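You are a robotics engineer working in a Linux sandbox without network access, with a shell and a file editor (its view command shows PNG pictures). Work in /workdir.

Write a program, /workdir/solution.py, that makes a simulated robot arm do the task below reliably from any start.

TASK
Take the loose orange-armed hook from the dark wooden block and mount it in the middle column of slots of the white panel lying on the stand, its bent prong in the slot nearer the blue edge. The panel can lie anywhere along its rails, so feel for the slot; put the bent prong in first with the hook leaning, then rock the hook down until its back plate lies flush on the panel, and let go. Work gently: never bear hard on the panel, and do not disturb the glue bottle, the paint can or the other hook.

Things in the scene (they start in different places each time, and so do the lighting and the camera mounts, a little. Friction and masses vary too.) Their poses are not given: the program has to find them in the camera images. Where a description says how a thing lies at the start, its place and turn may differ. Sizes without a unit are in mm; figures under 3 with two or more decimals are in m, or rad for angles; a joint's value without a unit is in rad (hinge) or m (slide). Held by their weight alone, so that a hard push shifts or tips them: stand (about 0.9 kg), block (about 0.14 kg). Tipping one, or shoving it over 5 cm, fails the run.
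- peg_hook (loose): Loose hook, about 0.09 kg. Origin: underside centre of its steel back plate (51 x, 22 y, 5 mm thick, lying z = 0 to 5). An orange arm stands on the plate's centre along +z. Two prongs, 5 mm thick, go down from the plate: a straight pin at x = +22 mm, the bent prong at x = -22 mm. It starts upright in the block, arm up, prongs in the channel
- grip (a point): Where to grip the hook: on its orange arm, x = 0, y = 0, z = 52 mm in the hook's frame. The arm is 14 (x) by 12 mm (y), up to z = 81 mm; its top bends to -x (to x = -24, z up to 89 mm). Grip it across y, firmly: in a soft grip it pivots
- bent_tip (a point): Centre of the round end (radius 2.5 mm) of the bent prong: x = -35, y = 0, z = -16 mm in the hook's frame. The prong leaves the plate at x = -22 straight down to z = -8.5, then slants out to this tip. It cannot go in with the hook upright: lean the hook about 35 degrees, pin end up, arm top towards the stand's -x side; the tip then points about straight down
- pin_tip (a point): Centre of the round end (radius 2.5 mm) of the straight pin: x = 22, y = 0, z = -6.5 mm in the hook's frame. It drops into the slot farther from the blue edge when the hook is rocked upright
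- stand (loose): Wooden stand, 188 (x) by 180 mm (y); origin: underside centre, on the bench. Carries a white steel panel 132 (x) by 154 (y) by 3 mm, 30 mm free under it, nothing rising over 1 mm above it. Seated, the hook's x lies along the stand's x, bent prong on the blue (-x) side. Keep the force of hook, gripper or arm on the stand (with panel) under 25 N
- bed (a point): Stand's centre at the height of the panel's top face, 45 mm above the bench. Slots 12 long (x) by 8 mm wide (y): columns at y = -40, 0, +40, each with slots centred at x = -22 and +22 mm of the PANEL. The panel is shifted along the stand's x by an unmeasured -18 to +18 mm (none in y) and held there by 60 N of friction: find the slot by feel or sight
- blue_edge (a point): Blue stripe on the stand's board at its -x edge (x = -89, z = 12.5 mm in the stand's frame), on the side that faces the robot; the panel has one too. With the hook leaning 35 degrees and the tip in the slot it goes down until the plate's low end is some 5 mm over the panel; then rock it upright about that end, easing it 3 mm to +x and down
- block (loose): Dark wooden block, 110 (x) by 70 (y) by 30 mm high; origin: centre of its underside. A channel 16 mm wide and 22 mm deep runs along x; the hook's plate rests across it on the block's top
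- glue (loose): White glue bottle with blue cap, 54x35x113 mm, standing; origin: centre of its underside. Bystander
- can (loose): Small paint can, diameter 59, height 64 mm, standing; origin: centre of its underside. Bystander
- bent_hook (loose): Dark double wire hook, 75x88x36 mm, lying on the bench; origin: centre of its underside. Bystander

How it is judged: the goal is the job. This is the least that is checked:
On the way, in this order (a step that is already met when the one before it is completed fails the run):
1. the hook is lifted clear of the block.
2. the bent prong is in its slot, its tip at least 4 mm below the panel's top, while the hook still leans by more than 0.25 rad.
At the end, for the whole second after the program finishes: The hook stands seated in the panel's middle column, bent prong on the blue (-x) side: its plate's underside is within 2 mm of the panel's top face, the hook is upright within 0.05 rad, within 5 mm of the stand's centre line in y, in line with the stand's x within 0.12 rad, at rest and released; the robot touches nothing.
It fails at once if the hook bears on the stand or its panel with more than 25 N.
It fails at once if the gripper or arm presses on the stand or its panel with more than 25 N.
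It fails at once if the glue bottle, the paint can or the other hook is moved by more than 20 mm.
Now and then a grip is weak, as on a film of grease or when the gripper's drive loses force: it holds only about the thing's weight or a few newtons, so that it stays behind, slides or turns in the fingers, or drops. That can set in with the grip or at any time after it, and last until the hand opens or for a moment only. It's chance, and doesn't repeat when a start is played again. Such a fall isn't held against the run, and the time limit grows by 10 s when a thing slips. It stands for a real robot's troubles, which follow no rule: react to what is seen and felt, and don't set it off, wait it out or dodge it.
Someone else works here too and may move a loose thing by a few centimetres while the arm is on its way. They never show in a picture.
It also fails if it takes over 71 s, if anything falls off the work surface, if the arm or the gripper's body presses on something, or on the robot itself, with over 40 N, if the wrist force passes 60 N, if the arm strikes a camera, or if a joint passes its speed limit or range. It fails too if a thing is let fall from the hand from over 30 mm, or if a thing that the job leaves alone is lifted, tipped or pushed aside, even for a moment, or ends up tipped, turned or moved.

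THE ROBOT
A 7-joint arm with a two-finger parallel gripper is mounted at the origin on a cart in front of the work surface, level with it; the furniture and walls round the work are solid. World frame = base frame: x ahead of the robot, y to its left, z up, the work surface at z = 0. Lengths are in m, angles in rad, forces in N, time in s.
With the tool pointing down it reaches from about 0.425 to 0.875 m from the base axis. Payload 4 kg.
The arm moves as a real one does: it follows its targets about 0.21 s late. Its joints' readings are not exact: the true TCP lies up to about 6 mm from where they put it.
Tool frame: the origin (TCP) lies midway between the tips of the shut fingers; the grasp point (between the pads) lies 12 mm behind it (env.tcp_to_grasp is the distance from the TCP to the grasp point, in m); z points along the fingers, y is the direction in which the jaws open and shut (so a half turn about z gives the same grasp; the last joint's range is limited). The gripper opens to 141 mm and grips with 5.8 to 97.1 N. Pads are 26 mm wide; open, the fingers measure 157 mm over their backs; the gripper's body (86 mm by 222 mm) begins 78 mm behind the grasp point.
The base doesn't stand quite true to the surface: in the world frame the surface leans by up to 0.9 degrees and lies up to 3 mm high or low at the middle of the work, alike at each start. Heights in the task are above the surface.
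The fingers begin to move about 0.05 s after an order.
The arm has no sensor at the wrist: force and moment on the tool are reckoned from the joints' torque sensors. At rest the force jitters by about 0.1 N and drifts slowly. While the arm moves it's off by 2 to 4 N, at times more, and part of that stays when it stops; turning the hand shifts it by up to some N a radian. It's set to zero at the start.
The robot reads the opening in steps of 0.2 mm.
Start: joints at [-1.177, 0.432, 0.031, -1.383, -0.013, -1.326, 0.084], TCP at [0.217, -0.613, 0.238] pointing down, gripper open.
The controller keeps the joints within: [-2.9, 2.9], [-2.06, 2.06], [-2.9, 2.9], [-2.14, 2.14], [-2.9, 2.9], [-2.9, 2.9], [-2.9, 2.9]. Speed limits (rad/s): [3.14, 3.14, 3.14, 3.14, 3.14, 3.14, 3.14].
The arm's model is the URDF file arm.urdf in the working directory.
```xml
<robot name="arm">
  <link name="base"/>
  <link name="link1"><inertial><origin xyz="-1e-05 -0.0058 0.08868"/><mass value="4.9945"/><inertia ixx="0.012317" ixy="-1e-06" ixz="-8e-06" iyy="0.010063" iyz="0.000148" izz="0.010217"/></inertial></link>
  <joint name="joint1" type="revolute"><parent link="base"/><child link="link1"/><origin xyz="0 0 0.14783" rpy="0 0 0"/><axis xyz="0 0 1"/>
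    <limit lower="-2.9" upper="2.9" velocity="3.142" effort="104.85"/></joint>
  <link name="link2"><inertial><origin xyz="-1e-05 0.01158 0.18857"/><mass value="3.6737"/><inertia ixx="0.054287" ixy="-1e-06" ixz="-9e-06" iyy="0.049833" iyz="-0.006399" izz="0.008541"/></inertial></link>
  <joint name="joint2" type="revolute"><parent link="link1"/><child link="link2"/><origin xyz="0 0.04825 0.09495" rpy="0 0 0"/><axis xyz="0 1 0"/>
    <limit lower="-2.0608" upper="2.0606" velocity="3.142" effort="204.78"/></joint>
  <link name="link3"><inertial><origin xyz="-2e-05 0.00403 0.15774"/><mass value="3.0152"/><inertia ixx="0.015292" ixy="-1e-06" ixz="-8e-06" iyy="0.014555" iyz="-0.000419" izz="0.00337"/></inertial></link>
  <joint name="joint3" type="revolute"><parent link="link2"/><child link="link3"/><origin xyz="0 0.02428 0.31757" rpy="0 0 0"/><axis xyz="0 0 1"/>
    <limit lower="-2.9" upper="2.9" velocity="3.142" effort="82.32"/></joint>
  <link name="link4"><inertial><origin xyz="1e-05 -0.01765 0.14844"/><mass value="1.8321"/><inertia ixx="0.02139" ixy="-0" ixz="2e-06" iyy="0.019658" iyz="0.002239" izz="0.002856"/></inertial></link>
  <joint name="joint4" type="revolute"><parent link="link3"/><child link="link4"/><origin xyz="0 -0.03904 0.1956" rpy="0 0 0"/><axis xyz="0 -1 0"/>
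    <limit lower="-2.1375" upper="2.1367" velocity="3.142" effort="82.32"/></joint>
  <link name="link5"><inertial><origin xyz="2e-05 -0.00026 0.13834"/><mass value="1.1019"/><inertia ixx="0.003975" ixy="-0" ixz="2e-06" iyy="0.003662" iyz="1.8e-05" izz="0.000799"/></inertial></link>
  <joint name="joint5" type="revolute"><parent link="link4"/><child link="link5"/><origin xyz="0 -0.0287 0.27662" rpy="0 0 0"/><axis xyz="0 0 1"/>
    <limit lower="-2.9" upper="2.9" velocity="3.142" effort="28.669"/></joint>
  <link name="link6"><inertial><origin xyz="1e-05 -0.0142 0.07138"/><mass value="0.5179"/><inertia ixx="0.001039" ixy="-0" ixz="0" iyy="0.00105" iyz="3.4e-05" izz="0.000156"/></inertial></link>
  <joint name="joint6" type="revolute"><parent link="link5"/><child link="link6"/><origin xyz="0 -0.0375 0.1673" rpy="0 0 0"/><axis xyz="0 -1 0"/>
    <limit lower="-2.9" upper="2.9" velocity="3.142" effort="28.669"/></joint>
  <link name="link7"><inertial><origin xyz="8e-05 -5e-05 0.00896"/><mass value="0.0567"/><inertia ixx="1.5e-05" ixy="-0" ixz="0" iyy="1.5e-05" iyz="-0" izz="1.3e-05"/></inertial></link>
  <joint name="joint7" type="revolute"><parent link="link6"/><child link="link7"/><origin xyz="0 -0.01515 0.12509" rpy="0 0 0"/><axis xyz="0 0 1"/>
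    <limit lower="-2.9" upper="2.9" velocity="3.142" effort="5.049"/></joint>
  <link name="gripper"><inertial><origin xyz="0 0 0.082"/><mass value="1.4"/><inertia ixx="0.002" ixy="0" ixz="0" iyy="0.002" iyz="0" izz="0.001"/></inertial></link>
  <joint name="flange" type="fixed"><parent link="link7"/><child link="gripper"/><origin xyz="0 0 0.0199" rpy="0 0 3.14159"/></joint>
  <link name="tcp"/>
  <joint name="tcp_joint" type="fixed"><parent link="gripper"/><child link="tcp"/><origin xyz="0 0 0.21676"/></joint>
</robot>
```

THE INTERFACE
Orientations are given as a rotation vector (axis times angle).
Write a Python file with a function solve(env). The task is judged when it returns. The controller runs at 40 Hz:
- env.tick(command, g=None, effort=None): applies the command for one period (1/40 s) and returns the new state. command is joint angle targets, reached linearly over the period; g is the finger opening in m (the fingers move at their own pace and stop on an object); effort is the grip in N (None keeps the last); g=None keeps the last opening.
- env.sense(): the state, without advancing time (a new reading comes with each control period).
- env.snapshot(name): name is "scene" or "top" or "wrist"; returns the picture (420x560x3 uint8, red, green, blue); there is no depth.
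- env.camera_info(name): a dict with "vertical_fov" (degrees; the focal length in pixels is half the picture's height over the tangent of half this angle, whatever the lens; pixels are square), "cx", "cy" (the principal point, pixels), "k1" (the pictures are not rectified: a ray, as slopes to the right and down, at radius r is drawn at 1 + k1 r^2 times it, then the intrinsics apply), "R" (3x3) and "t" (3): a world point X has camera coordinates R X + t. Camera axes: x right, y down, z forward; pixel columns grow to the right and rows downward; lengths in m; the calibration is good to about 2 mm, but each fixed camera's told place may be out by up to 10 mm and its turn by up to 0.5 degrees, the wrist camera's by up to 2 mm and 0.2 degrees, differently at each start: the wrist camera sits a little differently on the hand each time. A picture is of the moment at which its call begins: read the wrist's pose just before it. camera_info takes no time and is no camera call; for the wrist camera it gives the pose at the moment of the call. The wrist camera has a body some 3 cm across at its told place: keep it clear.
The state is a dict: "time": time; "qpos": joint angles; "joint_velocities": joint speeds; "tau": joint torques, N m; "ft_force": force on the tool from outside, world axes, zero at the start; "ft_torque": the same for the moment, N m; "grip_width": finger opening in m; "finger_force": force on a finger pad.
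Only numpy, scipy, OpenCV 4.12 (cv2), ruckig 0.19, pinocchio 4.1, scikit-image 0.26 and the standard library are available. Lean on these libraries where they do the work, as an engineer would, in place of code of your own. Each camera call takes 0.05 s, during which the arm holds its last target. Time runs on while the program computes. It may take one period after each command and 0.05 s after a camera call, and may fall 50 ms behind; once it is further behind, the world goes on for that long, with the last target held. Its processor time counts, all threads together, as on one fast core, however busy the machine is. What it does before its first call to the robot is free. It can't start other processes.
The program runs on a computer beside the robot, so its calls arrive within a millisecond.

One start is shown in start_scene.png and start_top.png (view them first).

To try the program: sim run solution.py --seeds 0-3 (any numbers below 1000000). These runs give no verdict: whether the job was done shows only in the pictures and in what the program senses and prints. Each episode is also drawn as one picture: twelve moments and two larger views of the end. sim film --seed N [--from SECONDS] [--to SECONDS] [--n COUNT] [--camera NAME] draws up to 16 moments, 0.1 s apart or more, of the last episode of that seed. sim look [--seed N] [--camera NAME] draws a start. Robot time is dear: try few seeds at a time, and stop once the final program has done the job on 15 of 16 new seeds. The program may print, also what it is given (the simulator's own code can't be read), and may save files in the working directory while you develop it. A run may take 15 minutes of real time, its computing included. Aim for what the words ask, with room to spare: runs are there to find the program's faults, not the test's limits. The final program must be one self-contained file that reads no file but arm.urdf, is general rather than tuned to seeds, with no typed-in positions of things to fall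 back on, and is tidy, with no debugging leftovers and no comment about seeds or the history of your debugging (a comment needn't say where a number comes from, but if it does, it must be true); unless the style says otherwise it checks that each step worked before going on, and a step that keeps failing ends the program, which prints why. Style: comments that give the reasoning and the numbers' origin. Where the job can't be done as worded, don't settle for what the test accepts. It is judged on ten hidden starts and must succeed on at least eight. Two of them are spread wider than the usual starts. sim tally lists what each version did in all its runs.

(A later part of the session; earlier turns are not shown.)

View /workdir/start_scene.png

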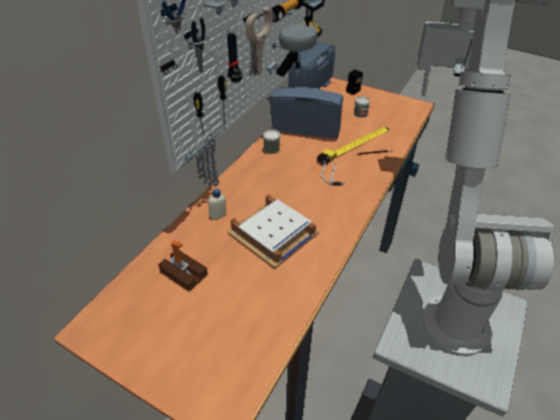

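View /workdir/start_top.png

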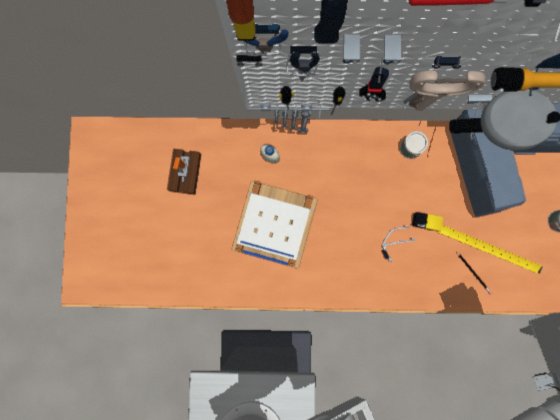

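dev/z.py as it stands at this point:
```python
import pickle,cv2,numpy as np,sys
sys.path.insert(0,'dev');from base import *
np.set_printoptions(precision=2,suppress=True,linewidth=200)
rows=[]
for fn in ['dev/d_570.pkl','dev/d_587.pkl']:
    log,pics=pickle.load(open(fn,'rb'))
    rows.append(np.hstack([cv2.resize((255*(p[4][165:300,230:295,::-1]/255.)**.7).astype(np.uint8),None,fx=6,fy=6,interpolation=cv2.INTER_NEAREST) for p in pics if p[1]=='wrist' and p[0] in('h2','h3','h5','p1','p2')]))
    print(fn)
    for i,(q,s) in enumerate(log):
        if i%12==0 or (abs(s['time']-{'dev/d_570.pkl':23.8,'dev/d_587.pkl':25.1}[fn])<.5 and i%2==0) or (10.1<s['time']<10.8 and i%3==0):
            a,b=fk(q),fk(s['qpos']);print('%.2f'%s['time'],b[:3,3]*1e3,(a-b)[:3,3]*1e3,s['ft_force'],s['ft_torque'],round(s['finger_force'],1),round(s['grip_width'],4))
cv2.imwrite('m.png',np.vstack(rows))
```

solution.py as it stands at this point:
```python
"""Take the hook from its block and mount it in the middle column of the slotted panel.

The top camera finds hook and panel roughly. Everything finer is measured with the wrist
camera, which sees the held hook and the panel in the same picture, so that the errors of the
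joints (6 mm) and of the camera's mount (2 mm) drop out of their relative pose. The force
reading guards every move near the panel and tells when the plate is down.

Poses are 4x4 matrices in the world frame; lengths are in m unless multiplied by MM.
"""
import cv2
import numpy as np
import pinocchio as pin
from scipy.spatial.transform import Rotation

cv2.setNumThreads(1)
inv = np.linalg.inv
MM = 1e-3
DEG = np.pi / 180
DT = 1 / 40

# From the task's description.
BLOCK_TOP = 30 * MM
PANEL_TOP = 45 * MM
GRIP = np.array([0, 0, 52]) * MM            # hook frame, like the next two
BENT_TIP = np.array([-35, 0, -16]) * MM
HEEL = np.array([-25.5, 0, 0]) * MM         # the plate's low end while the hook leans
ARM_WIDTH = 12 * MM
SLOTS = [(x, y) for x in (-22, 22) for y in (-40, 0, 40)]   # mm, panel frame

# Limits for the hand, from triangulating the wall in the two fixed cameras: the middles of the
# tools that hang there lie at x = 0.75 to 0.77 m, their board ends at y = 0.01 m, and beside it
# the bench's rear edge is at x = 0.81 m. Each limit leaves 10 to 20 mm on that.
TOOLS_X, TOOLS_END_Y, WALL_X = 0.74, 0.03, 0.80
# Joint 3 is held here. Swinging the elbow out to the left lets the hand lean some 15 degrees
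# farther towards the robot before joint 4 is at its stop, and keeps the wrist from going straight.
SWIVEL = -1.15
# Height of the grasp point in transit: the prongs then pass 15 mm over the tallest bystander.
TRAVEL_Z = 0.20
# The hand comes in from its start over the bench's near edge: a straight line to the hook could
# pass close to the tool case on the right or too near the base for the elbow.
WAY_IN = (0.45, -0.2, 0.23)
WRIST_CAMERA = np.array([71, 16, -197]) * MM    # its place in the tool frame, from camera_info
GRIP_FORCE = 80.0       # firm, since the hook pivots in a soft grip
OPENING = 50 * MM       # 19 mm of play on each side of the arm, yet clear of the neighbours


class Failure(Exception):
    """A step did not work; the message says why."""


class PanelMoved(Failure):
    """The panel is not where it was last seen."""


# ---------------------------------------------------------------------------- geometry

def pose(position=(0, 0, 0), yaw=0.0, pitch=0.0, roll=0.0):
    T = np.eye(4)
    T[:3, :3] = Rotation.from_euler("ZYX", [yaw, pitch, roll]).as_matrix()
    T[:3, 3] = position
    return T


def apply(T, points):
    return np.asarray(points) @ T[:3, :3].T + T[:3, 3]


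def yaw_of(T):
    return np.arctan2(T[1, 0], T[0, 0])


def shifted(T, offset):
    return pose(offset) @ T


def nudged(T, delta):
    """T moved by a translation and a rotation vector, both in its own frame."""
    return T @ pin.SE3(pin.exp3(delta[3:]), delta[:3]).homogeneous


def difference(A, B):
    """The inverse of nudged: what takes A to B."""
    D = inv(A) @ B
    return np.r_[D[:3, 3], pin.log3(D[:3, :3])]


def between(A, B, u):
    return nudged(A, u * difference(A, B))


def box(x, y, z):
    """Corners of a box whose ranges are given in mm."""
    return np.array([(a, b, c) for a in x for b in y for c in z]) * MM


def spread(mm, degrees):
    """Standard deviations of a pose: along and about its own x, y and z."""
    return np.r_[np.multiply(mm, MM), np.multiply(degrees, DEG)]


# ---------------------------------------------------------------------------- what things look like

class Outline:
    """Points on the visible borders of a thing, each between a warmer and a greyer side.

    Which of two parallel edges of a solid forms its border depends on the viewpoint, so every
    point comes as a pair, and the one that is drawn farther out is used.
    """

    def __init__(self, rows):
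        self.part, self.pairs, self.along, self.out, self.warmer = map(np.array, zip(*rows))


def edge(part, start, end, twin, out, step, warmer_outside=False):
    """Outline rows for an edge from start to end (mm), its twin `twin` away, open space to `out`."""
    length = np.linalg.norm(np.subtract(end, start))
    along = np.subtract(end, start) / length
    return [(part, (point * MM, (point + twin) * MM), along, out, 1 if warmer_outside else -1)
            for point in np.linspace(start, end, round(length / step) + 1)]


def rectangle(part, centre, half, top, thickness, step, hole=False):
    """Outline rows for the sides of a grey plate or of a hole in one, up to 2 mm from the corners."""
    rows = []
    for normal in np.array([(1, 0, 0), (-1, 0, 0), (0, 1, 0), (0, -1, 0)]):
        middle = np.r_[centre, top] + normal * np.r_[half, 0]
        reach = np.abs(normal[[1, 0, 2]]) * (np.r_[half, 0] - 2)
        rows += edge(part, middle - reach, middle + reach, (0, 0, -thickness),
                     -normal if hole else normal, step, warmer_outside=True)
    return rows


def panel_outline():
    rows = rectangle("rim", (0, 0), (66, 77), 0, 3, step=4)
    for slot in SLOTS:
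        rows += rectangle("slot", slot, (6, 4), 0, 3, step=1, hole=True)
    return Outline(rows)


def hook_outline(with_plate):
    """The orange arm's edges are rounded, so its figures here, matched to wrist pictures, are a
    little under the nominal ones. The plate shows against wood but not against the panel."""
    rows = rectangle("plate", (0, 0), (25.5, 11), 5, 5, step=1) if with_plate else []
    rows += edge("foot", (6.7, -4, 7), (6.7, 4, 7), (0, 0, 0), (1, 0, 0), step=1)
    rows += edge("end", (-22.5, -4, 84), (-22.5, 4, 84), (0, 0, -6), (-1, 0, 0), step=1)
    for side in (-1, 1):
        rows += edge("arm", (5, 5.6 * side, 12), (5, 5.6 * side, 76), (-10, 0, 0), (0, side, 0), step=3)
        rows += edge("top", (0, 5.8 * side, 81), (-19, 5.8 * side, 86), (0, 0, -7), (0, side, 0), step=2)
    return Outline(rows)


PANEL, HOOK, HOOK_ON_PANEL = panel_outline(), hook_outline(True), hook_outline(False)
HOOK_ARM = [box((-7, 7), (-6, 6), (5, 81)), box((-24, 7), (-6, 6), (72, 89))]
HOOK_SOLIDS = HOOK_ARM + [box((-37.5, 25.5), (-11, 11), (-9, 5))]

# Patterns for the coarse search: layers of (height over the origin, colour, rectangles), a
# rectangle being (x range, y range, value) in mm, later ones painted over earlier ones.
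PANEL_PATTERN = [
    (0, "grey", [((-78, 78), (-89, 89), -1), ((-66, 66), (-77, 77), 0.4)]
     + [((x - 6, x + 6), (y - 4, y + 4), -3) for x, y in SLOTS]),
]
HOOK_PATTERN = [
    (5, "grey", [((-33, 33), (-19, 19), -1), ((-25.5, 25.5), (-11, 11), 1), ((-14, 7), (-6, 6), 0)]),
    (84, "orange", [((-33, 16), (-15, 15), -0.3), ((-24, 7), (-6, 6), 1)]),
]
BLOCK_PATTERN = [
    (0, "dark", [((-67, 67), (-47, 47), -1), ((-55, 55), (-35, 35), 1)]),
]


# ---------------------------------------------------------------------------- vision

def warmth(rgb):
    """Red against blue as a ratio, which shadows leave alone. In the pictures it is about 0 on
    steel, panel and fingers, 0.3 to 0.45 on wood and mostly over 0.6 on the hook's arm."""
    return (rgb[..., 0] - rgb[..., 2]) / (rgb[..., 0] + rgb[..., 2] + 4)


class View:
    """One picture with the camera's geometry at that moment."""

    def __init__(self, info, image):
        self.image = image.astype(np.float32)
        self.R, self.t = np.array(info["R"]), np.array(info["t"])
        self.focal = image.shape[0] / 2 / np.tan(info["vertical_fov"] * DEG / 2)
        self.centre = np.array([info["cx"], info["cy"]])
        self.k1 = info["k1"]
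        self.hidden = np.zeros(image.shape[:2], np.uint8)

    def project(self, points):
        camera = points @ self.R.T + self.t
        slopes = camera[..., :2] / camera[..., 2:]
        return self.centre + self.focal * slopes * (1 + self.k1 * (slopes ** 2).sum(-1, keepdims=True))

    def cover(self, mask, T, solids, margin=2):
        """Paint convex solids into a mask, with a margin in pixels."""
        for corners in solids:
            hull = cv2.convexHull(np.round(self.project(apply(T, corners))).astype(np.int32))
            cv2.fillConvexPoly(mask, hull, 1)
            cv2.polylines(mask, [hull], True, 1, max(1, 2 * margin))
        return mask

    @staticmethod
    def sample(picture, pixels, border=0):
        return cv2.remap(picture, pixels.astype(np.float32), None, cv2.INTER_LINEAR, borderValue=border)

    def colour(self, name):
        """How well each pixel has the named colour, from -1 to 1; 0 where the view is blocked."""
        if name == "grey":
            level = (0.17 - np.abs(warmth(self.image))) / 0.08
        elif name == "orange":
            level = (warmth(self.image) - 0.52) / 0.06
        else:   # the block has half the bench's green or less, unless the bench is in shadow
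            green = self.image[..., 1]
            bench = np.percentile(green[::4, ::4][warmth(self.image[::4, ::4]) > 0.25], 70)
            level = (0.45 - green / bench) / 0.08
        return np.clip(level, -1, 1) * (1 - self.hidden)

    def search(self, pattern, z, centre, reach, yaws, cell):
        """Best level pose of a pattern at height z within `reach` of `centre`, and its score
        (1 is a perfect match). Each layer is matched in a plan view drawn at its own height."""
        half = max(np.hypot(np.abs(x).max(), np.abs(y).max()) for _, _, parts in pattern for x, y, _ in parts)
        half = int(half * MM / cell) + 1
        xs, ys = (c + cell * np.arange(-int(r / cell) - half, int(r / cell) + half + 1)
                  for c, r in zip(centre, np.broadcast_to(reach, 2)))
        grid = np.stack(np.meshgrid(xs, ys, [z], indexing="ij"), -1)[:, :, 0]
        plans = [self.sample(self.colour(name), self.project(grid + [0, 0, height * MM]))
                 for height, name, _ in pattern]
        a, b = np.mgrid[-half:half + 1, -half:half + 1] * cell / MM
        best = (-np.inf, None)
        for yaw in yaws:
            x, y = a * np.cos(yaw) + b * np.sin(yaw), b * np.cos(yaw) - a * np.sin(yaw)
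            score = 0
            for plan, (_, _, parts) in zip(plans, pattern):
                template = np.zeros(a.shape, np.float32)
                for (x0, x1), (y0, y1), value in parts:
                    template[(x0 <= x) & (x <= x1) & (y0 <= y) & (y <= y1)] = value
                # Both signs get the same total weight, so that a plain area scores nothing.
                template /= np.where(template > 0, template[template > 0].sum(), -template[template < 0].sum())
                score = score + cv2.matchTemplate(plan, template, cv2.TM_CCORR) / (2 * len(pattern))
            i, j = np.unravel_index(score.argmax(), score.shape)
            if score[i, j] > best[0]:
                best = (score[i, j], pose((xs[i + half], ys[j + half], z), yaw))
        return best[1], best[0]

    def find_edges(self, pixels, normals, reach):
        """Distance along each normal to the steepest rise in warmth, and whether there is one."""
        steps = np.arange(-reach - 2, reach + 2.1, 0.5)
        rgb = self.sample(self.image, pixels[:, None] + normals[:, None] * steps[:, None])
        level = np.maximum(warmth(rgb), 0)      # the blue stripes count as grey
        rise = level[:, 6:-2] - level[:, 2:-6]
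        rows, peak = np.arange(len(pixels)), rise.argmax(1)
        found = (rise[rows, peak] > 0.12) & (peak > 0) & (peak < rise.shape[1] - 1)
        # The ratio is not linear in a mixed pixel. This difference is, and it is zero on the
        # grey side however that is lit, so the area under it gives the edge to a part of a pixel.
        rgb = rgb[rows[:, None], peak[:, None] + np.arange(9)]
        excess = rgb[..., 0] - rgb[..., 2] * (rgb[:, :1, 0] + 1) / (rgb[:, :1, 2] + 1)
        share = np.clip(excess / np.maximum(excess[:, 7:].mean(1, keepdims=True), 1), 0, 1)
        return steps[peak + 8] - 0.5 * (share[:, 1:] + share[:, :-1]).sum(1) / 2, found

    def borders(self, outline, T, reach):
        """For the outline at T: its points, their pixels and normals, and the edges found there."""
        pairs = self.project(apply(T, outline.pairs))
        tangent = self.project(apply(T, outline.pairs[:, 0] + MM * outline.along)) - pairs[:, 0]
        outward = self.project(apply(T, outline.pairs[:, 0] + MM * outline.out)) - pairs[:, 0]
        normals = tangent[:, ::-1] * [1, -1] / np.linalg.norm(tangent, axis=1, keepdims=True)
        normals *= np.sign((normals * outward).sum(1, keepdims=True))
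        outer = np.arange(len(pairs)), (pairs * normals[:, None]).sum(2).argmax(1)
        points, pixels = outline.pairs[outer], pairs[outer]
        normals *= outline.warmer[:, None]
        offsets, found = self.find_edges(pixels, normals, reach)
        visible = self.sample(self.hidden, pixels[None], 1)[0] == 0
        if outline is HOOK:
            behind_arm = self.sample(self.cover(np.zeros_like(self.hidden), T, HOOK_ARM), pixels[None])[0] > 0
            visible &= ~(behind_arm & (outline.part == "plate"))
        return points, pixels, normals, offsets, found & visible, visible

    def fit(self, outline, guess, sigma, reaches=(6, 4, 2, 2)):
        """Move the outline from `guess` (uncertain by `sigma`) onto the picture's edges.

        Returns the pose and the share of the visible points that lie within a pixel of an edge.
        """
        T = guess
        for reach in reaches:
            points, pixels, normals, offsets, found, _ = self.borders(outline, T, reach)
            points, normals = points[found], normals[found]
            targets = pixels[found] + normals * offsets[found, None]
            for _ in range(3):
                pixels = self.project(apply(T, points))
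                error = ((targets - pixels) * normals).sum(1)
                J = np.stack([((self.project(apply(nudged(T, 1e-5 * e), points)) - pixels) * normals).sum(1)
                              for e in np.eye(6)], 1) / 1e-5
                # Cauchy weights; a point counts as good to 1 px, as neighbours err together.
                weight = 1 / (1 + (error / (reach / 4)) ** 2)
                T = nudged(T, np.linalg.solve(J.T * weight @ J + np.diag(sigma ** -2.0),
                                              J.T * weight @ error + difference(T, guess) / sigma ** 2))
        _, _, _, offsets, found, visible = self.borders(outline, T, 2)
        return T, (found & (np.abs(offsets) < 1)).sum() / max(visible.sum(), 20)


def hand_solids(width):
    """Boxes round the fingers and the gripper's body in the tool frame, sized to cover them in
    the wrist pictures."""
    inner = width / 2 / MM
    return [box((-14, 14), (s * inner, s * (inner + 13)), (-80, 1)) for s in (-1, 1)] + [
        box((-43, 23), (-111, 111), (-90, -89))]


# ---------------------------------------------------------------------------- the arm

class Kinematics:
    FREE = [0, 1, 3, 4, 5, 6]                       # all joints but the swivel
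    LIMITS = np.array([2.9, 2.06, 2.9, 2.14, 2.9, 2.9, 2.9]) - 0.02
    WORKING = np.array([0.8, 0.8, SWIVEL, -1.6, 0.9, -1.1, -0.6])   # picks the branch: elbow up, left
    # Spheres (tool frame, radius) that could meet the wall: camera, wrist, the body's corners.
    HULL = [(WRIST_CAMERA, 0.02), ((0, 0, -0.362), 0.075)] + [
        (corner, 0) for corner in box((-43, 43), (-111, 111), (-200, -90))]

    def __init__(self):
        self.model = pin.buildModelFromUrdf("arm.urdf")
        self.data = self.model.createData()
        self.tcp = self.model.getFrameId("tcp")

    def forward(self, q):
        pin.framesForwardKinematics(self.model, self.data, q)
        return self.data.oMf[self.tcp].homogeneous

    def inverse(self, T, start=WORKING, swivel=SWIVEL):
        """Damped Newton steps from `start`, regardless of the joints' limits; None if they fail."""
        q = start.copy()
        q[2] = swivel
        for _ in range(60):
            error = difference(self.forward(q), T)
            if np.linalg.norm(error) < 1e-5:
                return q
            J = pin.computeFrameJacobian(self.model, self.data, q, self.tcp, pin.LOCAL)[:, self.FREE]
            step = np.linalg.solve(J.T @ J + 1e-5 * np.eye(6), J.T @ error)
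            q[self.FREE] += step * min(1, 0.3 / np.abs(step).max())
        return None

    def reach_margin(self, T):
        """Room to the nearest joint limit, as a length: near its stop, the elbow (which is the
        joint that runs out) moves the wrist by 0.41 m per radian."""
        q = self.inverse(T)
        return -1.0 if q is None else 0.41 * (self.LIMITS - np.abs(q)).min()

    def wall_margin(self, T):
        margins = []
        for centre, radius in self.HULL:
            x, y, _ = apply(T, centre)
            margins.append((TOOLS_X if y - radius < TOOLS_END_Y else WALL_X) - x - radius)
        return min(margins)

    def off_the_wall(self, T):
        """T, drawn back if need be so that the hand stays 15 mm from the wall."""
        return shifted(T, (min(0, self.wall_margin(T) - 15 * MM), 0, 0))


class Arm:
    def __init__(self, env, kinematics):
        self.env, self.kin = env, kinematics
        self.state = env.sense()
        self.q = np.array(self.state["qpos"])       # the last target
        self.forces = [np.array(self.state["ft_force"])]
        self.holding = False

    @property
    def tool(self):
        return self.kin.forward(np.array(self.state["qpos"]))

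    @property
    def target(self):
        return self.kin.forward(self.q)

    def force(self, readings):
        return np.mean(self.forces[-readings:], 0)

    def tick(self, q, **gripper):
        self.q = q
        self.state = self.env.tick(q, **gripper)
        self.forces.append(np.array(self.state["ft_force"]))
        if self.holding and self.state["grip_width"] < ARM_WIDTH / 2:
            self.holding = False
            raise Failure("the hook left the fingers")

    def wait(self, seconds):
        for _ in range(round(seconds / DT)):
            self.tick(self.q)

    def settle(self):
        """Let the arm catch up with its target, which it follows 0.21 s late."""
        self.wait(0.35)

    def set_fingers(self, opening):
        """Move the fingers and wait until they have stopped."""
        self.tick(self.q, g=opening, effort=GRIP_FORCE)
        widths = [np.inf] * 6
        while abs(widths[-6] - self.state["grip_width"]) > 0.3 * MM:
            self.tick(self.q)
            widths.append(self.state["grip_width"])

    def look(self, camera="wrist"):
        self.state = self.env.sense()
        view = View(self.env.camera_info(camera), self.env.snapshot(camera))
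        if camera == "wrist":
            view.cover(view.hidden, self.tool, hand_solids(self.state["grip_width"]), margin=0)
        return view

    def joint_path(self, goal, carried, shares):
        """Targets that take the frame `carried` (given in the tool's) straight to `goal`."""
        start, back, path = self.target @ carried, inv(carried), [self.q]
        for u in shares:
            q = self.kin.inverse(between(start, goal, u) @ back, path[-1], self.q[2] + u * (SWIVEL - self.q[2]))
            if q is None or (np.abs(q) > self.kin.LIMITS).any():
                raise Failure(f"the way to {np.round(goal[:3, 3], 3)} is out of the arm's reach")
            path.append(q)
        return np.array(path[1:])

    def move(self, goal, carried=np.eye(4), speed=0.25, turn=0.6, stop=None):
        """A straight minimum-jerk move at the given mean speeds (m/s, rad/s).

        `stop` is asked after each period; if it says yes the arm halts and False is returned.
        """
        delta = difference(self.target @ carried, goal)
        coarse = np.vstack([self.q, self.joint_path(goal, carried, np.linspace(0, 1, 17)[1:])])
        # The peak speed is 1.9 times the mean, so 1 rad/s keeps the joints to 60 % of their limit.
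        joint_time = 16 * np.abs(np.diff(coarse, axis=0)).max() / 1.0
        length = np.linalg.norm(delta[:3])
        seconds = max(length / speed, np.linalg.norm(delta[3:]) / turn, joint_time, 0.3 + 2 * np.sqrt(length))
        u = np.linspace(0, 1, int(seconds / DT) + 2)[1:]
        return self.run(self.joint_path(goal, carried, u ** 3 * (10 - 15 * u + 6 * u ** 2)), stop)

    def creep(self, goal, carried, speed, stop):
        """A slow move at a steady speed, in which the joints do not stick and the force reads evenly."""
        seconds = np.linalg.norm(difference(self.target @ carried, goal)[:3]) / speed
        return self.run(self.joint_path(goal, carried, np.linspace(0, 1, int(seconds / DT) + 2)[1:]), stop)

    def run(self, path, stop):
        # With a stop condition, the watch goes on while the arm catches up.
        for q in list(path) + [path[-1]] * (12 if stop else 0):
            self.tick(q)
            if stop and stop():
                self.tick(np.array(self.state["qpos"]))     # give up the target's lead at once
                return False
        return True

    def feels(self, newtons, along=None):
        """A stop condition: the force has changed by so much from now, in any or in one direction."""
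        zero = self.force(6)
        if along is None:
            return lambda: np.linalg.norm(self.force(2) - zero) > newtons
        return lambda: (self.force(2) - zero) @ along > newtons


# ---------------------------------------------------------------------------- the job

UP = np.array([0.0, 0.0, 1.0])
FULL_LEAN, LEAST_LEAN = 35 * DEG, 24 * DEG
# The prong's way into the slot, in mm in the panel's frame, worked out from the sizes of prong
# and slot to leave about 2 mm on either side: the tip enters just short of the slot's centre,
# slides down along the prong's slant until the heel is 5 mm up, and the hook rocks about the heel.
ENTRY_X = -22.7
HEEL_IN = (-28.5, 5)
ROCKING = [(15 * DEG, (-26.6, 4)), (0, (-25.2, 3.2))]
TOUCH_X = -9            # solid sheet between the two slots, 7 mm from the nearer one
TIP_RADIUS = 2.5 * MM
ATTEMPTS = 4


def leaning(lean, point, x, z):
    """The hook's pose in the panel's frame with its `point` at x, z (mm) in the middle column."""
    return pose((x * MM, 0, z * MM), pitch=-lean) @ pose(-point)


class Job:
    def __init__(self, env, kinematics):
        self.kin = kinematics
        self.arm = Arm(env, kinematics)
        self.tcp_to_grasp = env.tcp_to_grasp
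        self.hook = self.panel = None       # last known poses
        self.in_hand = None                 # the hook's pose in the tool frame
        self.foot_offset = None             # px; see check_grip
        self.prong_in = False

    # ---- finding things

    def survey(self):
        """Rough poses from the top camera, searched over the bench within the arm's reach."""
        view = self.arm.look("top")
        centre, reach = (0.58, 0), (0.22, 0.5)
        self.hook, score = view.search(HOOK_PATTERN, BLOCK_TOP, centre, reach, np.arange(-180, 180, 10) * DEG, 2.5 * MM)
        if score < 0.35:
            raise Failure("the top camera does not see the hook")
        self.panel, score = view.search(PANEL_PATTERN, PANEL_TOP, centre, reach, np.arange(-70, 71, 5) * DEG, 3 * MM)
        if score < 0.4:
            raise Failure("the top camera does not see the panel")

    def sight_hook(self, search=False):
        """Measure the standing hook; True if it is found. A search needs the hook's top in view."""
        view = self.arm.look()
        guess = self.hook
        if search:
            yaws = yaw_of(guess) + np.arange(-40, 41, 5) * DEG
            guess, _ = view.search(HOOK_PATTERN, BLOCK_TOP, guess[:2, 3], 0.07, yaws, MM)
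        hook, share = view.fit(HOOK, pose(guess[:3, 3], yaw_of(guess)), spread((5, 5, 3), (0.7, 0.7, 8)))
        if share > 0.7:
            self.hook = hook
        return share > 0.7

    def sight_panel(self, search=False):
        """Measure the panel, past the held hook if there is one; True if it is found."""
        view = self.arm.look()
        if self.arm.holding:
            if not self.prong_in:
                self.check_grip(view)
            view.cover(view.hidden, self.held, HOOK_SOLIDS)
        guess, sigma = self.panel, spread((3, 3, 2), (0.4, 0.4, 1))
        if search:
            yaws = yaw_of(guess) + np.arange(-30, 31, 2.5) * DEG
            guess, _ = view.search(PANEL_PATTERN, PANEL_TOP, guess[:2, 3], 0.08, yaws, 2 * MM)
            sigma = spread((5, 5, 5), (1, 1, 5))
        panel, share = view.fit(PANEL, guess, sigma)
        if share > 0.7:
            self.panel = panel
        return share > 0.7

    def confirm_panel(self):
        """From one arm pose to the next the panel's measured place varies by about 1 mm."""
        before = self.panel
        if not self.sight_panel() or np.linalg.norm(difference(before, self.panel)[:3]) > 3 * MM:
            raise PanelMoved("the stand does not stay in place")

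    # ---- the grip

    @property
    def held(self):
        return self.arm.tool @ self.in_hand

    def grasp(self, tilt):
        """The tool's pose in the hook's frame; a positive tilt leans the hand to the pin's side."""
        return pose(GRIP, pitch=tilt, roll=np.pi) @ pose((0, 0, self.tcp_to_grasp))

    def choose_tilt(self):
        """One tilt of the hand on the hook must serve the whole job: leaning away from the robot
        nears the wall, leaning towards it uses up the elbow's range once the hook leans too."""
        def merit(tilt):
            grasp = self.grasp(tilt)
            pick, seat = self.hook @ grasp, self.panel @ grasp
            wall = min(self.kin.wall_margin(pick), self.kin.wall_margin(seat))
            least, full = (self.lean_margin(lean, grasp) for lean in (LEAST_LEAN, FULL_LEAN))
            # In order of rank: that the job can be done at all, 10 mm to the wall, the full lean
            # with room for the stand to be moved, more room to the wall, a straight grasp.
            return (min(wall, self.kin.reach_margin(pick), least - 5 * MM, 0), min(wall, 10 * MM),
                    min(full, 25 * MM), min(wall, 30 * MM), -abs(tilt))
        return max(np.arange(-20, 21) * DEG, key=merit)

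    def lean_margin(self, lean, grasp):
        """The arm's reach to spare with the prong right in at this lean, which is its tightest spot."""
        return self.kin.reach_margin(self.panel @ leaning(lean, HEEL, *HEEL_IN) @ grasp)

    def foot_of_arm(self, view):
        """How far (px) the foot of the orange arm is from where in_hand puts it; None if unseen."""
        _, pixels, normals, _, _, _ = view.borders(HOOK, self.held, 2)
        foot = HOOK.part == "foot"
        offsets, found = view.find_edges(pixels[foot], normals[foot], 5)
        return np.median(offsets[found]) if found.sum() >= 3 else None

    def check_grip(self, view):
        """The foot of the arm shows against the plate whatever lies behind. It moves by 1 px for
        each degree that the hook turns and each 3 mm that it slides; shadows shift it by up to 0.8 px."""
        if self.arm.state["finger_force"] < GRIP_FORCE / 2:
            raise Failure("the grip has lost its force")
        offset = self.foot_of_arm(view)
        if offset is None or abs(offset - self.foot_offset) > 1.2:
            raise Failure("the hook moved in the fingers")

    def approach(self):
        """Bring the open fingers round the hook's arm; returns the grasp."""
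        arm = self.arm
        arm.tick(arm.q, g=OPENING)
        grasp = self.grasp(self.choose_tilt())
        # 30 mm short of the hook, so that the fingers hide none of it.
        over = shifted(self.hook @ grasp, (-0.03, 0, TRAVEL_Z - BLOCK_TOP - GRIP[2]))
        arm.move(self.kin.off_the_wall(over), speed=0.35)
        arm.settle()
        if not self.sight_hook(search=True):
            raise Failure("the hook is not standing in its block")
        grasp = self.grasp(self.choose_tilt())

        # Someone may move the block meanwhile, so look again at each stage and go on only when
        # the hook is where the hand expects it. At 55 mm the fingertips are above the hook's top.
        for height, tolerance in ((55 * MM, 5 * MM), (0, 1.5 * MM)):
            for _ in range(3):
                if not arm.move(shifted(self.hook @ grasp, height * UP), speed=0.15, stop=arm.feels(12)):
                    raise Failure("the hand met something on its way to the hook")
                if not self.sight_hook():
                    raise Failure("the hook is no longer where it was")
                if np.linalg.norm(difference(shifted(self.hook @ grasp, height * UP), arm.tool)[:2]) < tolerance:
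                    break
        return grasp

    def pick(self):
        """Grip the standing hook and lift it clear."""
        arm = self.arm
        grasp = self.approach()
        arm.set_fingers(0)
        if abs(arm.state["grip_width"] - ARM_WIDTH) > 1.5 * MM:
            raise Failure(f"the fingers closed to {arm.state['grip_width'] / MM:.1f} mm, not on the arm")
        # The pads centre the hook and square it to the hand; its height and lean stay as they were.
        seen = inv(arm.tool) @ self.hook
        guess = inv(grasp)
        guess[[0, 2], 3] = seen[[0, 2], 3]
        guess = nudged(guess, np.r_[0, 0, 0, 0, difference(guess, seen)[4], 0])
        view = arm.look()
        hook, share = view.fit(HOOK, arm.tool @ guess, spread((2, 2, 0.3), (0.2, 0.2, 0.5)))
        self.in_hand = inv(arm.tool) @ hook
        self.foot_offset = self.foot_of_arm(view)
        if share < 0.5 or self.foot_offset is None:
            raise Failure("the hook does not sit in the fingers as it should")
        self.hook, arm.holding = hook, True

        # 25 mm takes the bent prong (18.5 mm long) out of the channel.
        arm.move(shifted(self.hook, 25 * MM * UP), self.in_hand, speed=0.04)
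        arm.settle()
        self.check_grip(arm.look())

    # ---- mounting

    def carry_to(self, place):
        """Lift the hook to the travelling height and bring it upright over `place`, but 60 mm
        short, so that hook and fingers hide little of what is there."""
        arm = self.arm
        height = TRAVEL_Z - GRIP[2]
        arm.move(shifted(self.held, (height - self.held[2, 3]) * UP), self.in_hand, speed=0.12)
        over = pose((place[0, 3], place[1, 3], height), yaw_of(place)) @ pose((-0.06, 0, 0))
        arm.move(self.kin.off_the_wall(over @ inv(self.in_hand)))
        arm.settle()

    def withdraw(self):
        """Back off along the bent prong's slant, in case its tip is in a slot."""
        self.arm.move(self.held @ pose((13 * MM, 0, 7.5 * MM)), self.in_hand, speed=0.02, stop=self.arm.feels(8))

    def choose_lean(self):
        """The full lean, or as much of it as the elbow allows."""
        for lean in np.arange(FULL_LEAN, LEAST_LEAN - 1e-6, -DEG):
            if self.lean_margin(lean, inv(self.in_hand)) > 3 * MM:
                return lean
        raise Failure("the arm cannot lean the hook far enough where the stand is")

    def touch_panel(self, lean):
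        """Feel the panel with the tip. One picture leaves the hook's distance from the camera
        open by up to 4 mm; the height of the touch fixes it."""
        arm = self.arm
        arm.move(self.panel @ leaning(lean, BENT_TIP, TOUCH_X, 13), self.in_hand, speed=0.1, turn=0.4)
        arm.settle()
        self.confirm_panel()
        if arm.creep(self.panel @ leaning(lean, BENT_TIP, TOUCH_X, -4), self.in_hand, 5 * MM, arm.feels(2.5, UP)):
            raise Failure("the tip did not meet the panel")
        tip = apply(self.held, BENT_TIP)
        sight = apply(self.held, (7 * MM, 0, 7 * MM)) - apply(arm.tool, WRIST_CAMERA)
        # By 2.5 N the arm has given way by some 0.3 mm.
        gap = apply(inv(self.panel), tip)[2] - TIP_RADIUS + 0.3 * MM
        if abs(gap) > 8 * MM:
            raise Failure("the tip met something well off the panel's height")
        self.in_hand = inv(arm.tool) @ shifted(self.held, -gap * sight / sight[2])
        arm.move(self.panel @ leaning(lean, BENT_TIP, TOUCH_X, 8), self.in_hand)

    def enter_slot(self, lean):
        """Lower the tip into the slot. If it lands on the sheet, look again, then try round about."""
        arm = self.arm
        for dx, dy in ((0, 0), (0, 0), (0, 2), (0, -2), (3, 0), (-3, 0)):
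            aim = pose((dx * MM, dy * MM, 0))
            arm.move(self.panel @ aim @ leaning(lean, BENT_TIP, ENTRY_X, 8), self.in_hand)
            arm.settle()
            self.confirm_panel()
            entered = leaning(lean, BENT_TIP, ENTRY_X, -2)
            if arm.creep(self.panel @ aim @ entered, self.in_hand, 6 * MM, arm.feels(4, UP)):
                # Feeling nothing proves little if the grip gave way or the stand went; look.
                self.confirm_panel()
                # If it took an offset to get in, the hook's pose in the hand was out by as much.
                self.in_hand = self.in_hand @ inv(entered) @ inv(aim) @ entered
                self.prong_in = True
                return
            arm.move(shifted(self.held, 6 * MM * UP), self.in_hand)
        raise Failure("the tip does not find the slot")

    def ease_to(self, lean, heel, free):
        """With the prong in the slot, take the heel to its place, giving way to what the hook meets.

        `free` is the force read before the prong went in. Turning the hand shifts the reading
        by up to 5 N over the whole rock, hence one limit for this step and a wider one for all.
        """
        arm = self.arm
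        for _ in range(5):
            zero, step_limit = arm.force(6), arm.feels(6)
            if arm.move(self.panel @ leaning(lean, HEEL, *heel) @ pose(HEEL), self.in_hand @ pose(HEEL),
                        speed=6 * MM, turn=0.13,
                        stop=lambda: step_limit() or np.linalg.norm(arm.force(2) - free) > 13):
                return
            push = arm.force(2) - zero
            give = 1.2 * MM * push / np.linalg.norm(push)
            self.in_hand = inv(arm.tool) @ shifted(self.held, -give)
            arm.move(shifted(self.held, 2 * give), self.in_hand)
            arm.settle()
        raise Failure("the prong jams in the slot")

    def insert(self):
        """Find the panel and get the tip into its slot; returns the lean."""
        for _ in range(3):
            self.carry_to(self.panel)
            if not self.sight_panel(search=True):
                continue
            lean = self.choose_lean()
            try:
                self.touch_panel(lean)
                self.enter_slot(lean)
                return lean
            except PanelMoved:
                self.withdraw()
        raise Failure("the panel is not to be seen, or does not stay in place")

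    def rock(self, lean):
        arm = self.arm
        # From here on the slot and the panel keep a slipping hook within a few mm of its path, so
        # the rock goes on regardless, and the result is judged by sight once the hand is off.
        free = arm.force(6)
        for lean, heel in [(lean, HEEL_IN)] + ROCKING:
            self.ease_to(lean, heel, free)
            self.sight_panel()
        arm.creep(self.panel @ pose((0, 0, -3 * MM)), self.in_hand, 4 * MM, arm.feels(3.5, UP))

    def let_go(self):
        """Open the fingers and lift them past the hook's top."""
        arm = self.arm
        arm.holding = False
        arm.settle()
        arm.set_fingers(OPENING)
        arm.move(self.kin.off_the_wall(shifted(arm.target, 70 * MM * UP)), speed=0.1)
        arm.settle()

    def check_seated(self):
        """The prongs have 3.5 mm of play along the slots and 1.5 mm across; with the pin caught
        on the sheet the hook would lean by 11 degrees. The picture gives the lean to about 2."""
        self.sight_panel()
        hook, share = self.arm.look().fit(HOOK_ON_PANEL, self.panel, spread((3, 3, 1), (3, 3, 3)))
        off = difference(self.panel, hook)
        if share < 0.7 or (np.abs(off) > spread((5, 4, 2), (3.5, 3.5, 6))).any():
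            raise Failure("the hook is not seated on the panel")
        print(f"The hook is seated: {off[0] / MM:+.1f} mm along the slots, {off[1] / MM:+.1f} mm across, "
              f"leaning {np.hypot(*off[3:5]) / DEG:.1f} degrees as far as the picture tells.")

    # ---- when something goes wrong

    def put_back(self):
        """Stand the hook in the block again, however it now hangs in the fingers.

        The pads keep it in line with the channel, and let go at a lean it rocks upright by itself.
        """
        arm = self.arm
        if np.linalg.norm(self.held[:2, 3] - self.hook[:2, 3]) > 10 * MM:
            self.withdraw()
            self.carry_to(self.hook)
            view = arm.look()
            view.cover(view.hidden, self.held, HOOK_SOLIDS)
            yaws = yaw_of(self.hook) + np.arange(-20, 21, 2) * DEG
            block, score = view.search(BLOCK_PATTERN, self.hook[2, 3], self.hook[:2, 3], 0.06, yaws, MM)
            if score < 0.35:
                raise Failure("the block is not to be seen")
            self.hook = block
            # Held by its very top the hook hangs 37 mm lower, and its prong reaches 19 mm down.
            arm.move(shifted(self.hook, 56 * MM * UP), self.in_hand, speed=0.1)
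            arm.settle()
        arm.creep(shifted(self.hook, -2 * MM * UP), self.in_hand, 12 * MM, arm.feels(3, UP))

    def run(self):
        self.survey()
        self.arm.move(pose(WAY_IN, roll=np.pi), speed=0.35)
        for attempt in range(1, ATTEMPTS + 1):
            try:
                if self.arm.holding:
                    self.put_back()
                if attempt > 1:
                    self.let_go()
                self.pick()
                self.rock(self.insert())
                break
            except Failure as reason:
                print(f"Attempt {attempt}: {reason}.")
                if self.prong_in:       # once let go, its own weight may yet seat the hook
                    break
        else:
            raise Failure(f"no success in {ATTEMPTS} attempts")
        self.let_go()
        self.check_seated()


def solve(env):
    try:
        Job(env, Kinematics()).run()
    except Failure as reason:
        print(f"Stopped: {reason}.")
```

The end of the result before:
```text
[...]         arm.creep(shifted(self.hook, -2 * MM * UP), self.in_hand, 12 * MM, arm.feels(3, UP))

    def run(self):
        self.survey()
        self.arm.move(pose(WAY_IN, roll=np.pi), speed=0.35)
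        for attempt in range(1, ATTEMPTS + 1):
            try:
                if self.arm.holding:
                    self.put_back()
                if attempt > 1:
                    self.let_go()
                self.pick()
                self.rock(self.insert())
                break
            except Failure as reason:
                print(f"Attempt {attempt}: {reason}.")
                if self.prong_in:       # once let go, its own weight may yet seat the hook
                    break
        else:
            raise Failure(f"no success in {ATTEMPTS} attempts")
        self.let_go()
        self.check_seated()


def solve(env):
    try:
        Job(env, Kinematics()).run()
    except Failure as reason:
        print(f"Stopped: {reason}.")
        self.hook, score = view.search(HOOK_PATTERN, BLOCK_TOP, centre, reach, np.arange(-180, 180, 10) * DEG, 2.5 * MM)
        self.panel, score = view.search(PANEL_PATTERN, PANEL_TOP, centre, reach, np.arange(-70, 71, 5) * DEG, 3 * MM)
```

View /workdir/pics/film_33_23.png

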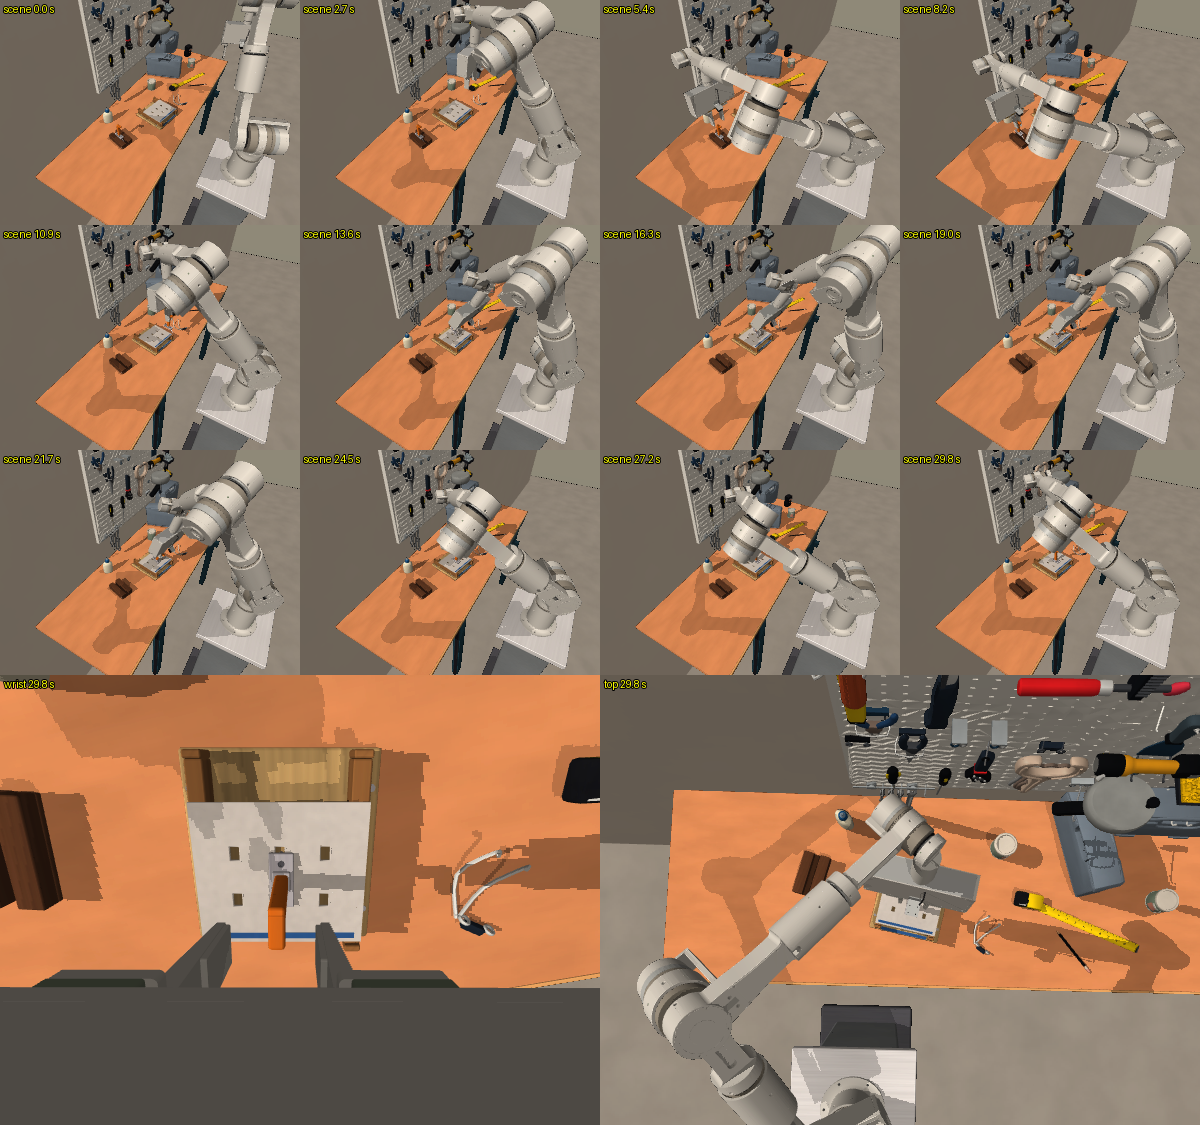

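```bash
cd /workdir; python3 - <<'E'
s=open('solution.py').read()
def rep(a,b):
    global s
    assert s.count(a)==1,a
    s=s.replace(a,b)
rep('''        centre, reach = (0.58, 0), (0.22, 0.5)
        self.hook, score = view.search(HOOK_PATTERN, BLOCK_TOP, centre, reach, np.arange(-180, 180, 10) * DEG, 2.5 * MM)
''','''        bench = (0.58, 0), (0.22, 0.5)      # centre and half sizes
        self.hook, score = view.search(HOOK_PATTERN, BLOCK_TOP, *bench, np.arange(-180, 180, 10) * DEG, 2.5 * MM)
''')
rep('''        self.panel, score = view.search(PANEL_PATTERN, PANEL_TOP, centre, reach, np.arange(-70, 71, 5) * DEG, 3 * MM)
''','''        # The slots look the same after a half turn; the blue edge is the one that faces the robot.
        self.panel, score = view.search(PANEL_PATTERN, PANEL_TOP, *bench, np.arange(-70, 71, 5) * DEG, 3 * MM)
''')
rep('''(0, 1.5 * MM)):''','''(0, 2 * MM)):''')
rep('''< tolerance:
                    break
''','''< tolerance:
                    break
            else:
                raise Failure("the hand does not line up with the hook")
''')
rep("`free` is the force read before the prong went in.","`free` is the force read with only the tip in the slot.")
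rep('''        `free` is the force read with only the tip in the slot. Turning the hand shifts the reading
        by up''','''        `free` is the force read with just the tip in. Turning the hand shifts the reading
        by up''')
rep('''            give = 1.2 * MM * push / np.linalg.norm(push)
''','''            # At the 5 N/mm measured on the panel, 1.2 mm takes off the 6 N. Shift the rest of the
            # path by that much, and back off twice as far before trying again.
            give = 1.2 * MM * push / np.linalg.norm(push)
''')
rep('''    def rock(self, lean):
        arm = self.arm
        # From here on the slot and the panel keep a slipping hook within a few mm of its path, so
        # the rock goes on regardless, and the result is judged by sight once the hand is off.
''','''    def rock(self, lean):
        """Slide the prong right in, rock the hook upright and lower it until the plate is felt.

        Slot and panel now keep a slipping hook within a few mm of its path, so this goes on
        whatever the grip does, and the result is judged by sight once the hand is off.
        """
        arm = self.arm
''')
rep('''        # The peak speed is 1.9 times the mean, so 1 rad/s keeps the joints to 60 % of their limit.
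        joint_time = 16 * np.abs(np.diff(coarse, axis=0)).max() / 1.0
        length = np.linalg.norm(delta[:3])
''','''        # The peak speed is 1.9 times the mean, so 1 s per radian keeps the joints to about 60 % of
        # their limit; the root keeps the acceleration under 1.5 m/s^2.
        joint_time = 16 * np.abs(np.diff(coarse, axis=0)).max()
        length = np.linalg.norm(delta[:3])
''')
open('solution.py','w').write(s)
E
for s in $(seq 500 539); do sim look --seed $s --camera top; done | sed 's/picture: //' > looks.txt
cat > dev/t3.py <<'E'
import sys,pickle;sys.path.insert(0,'.')
from solution import *
c=pickle.load(open('dev/d_570.pkl','rb'))[1][0][2];out=[];R=[]
for f in open('looks.txt').read().split():
    im=cv2.imread(f);v=View(c,im[...,::-1]);b=(0.58,0),(.22,.5)
    H,s=v.search(HOOK_PATTERN,BLOCK_TOP,*b,np.arange(-180,180,10)*DEG,2.5*MM);P,t=v.search(PANEL_PATTERN,PANEL_TOP,*b,np.arange(-70,71,5)*DEG,3*MM)
    R.append([s,t,H[0,3],H[1,3],yaw_of(H)/DEG,P[0,3],P[1,3],yaw_of(P)/DEG])
    for T in(H,P):
        p=v.project(apply(T,[[0,0,0],[.05,0,0]])).astype(int);cv2.arrowedLine(im,tuple(p[0]),tuple(p[1]),(0,200,0),1)
    out.append(im[125:290,90:420])
np.set_printoptions(precision=2,suppress=True);print(np.min(R,0),np.max(R,0))
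cv2.imwrite('m.png',np.vstack([np.hstack(out[i:i+5]) for i in range(0,40,5)]))
E
python3 dev/t3.py
```

View /workdir/m.png

```text
[  0.53   0.62   0.45  -0.28 -20.     0.42  -0.25 -15.  ] [ 0.8   0.83  0.7   0.3  20.    0.69  0.32 15.  ]
```

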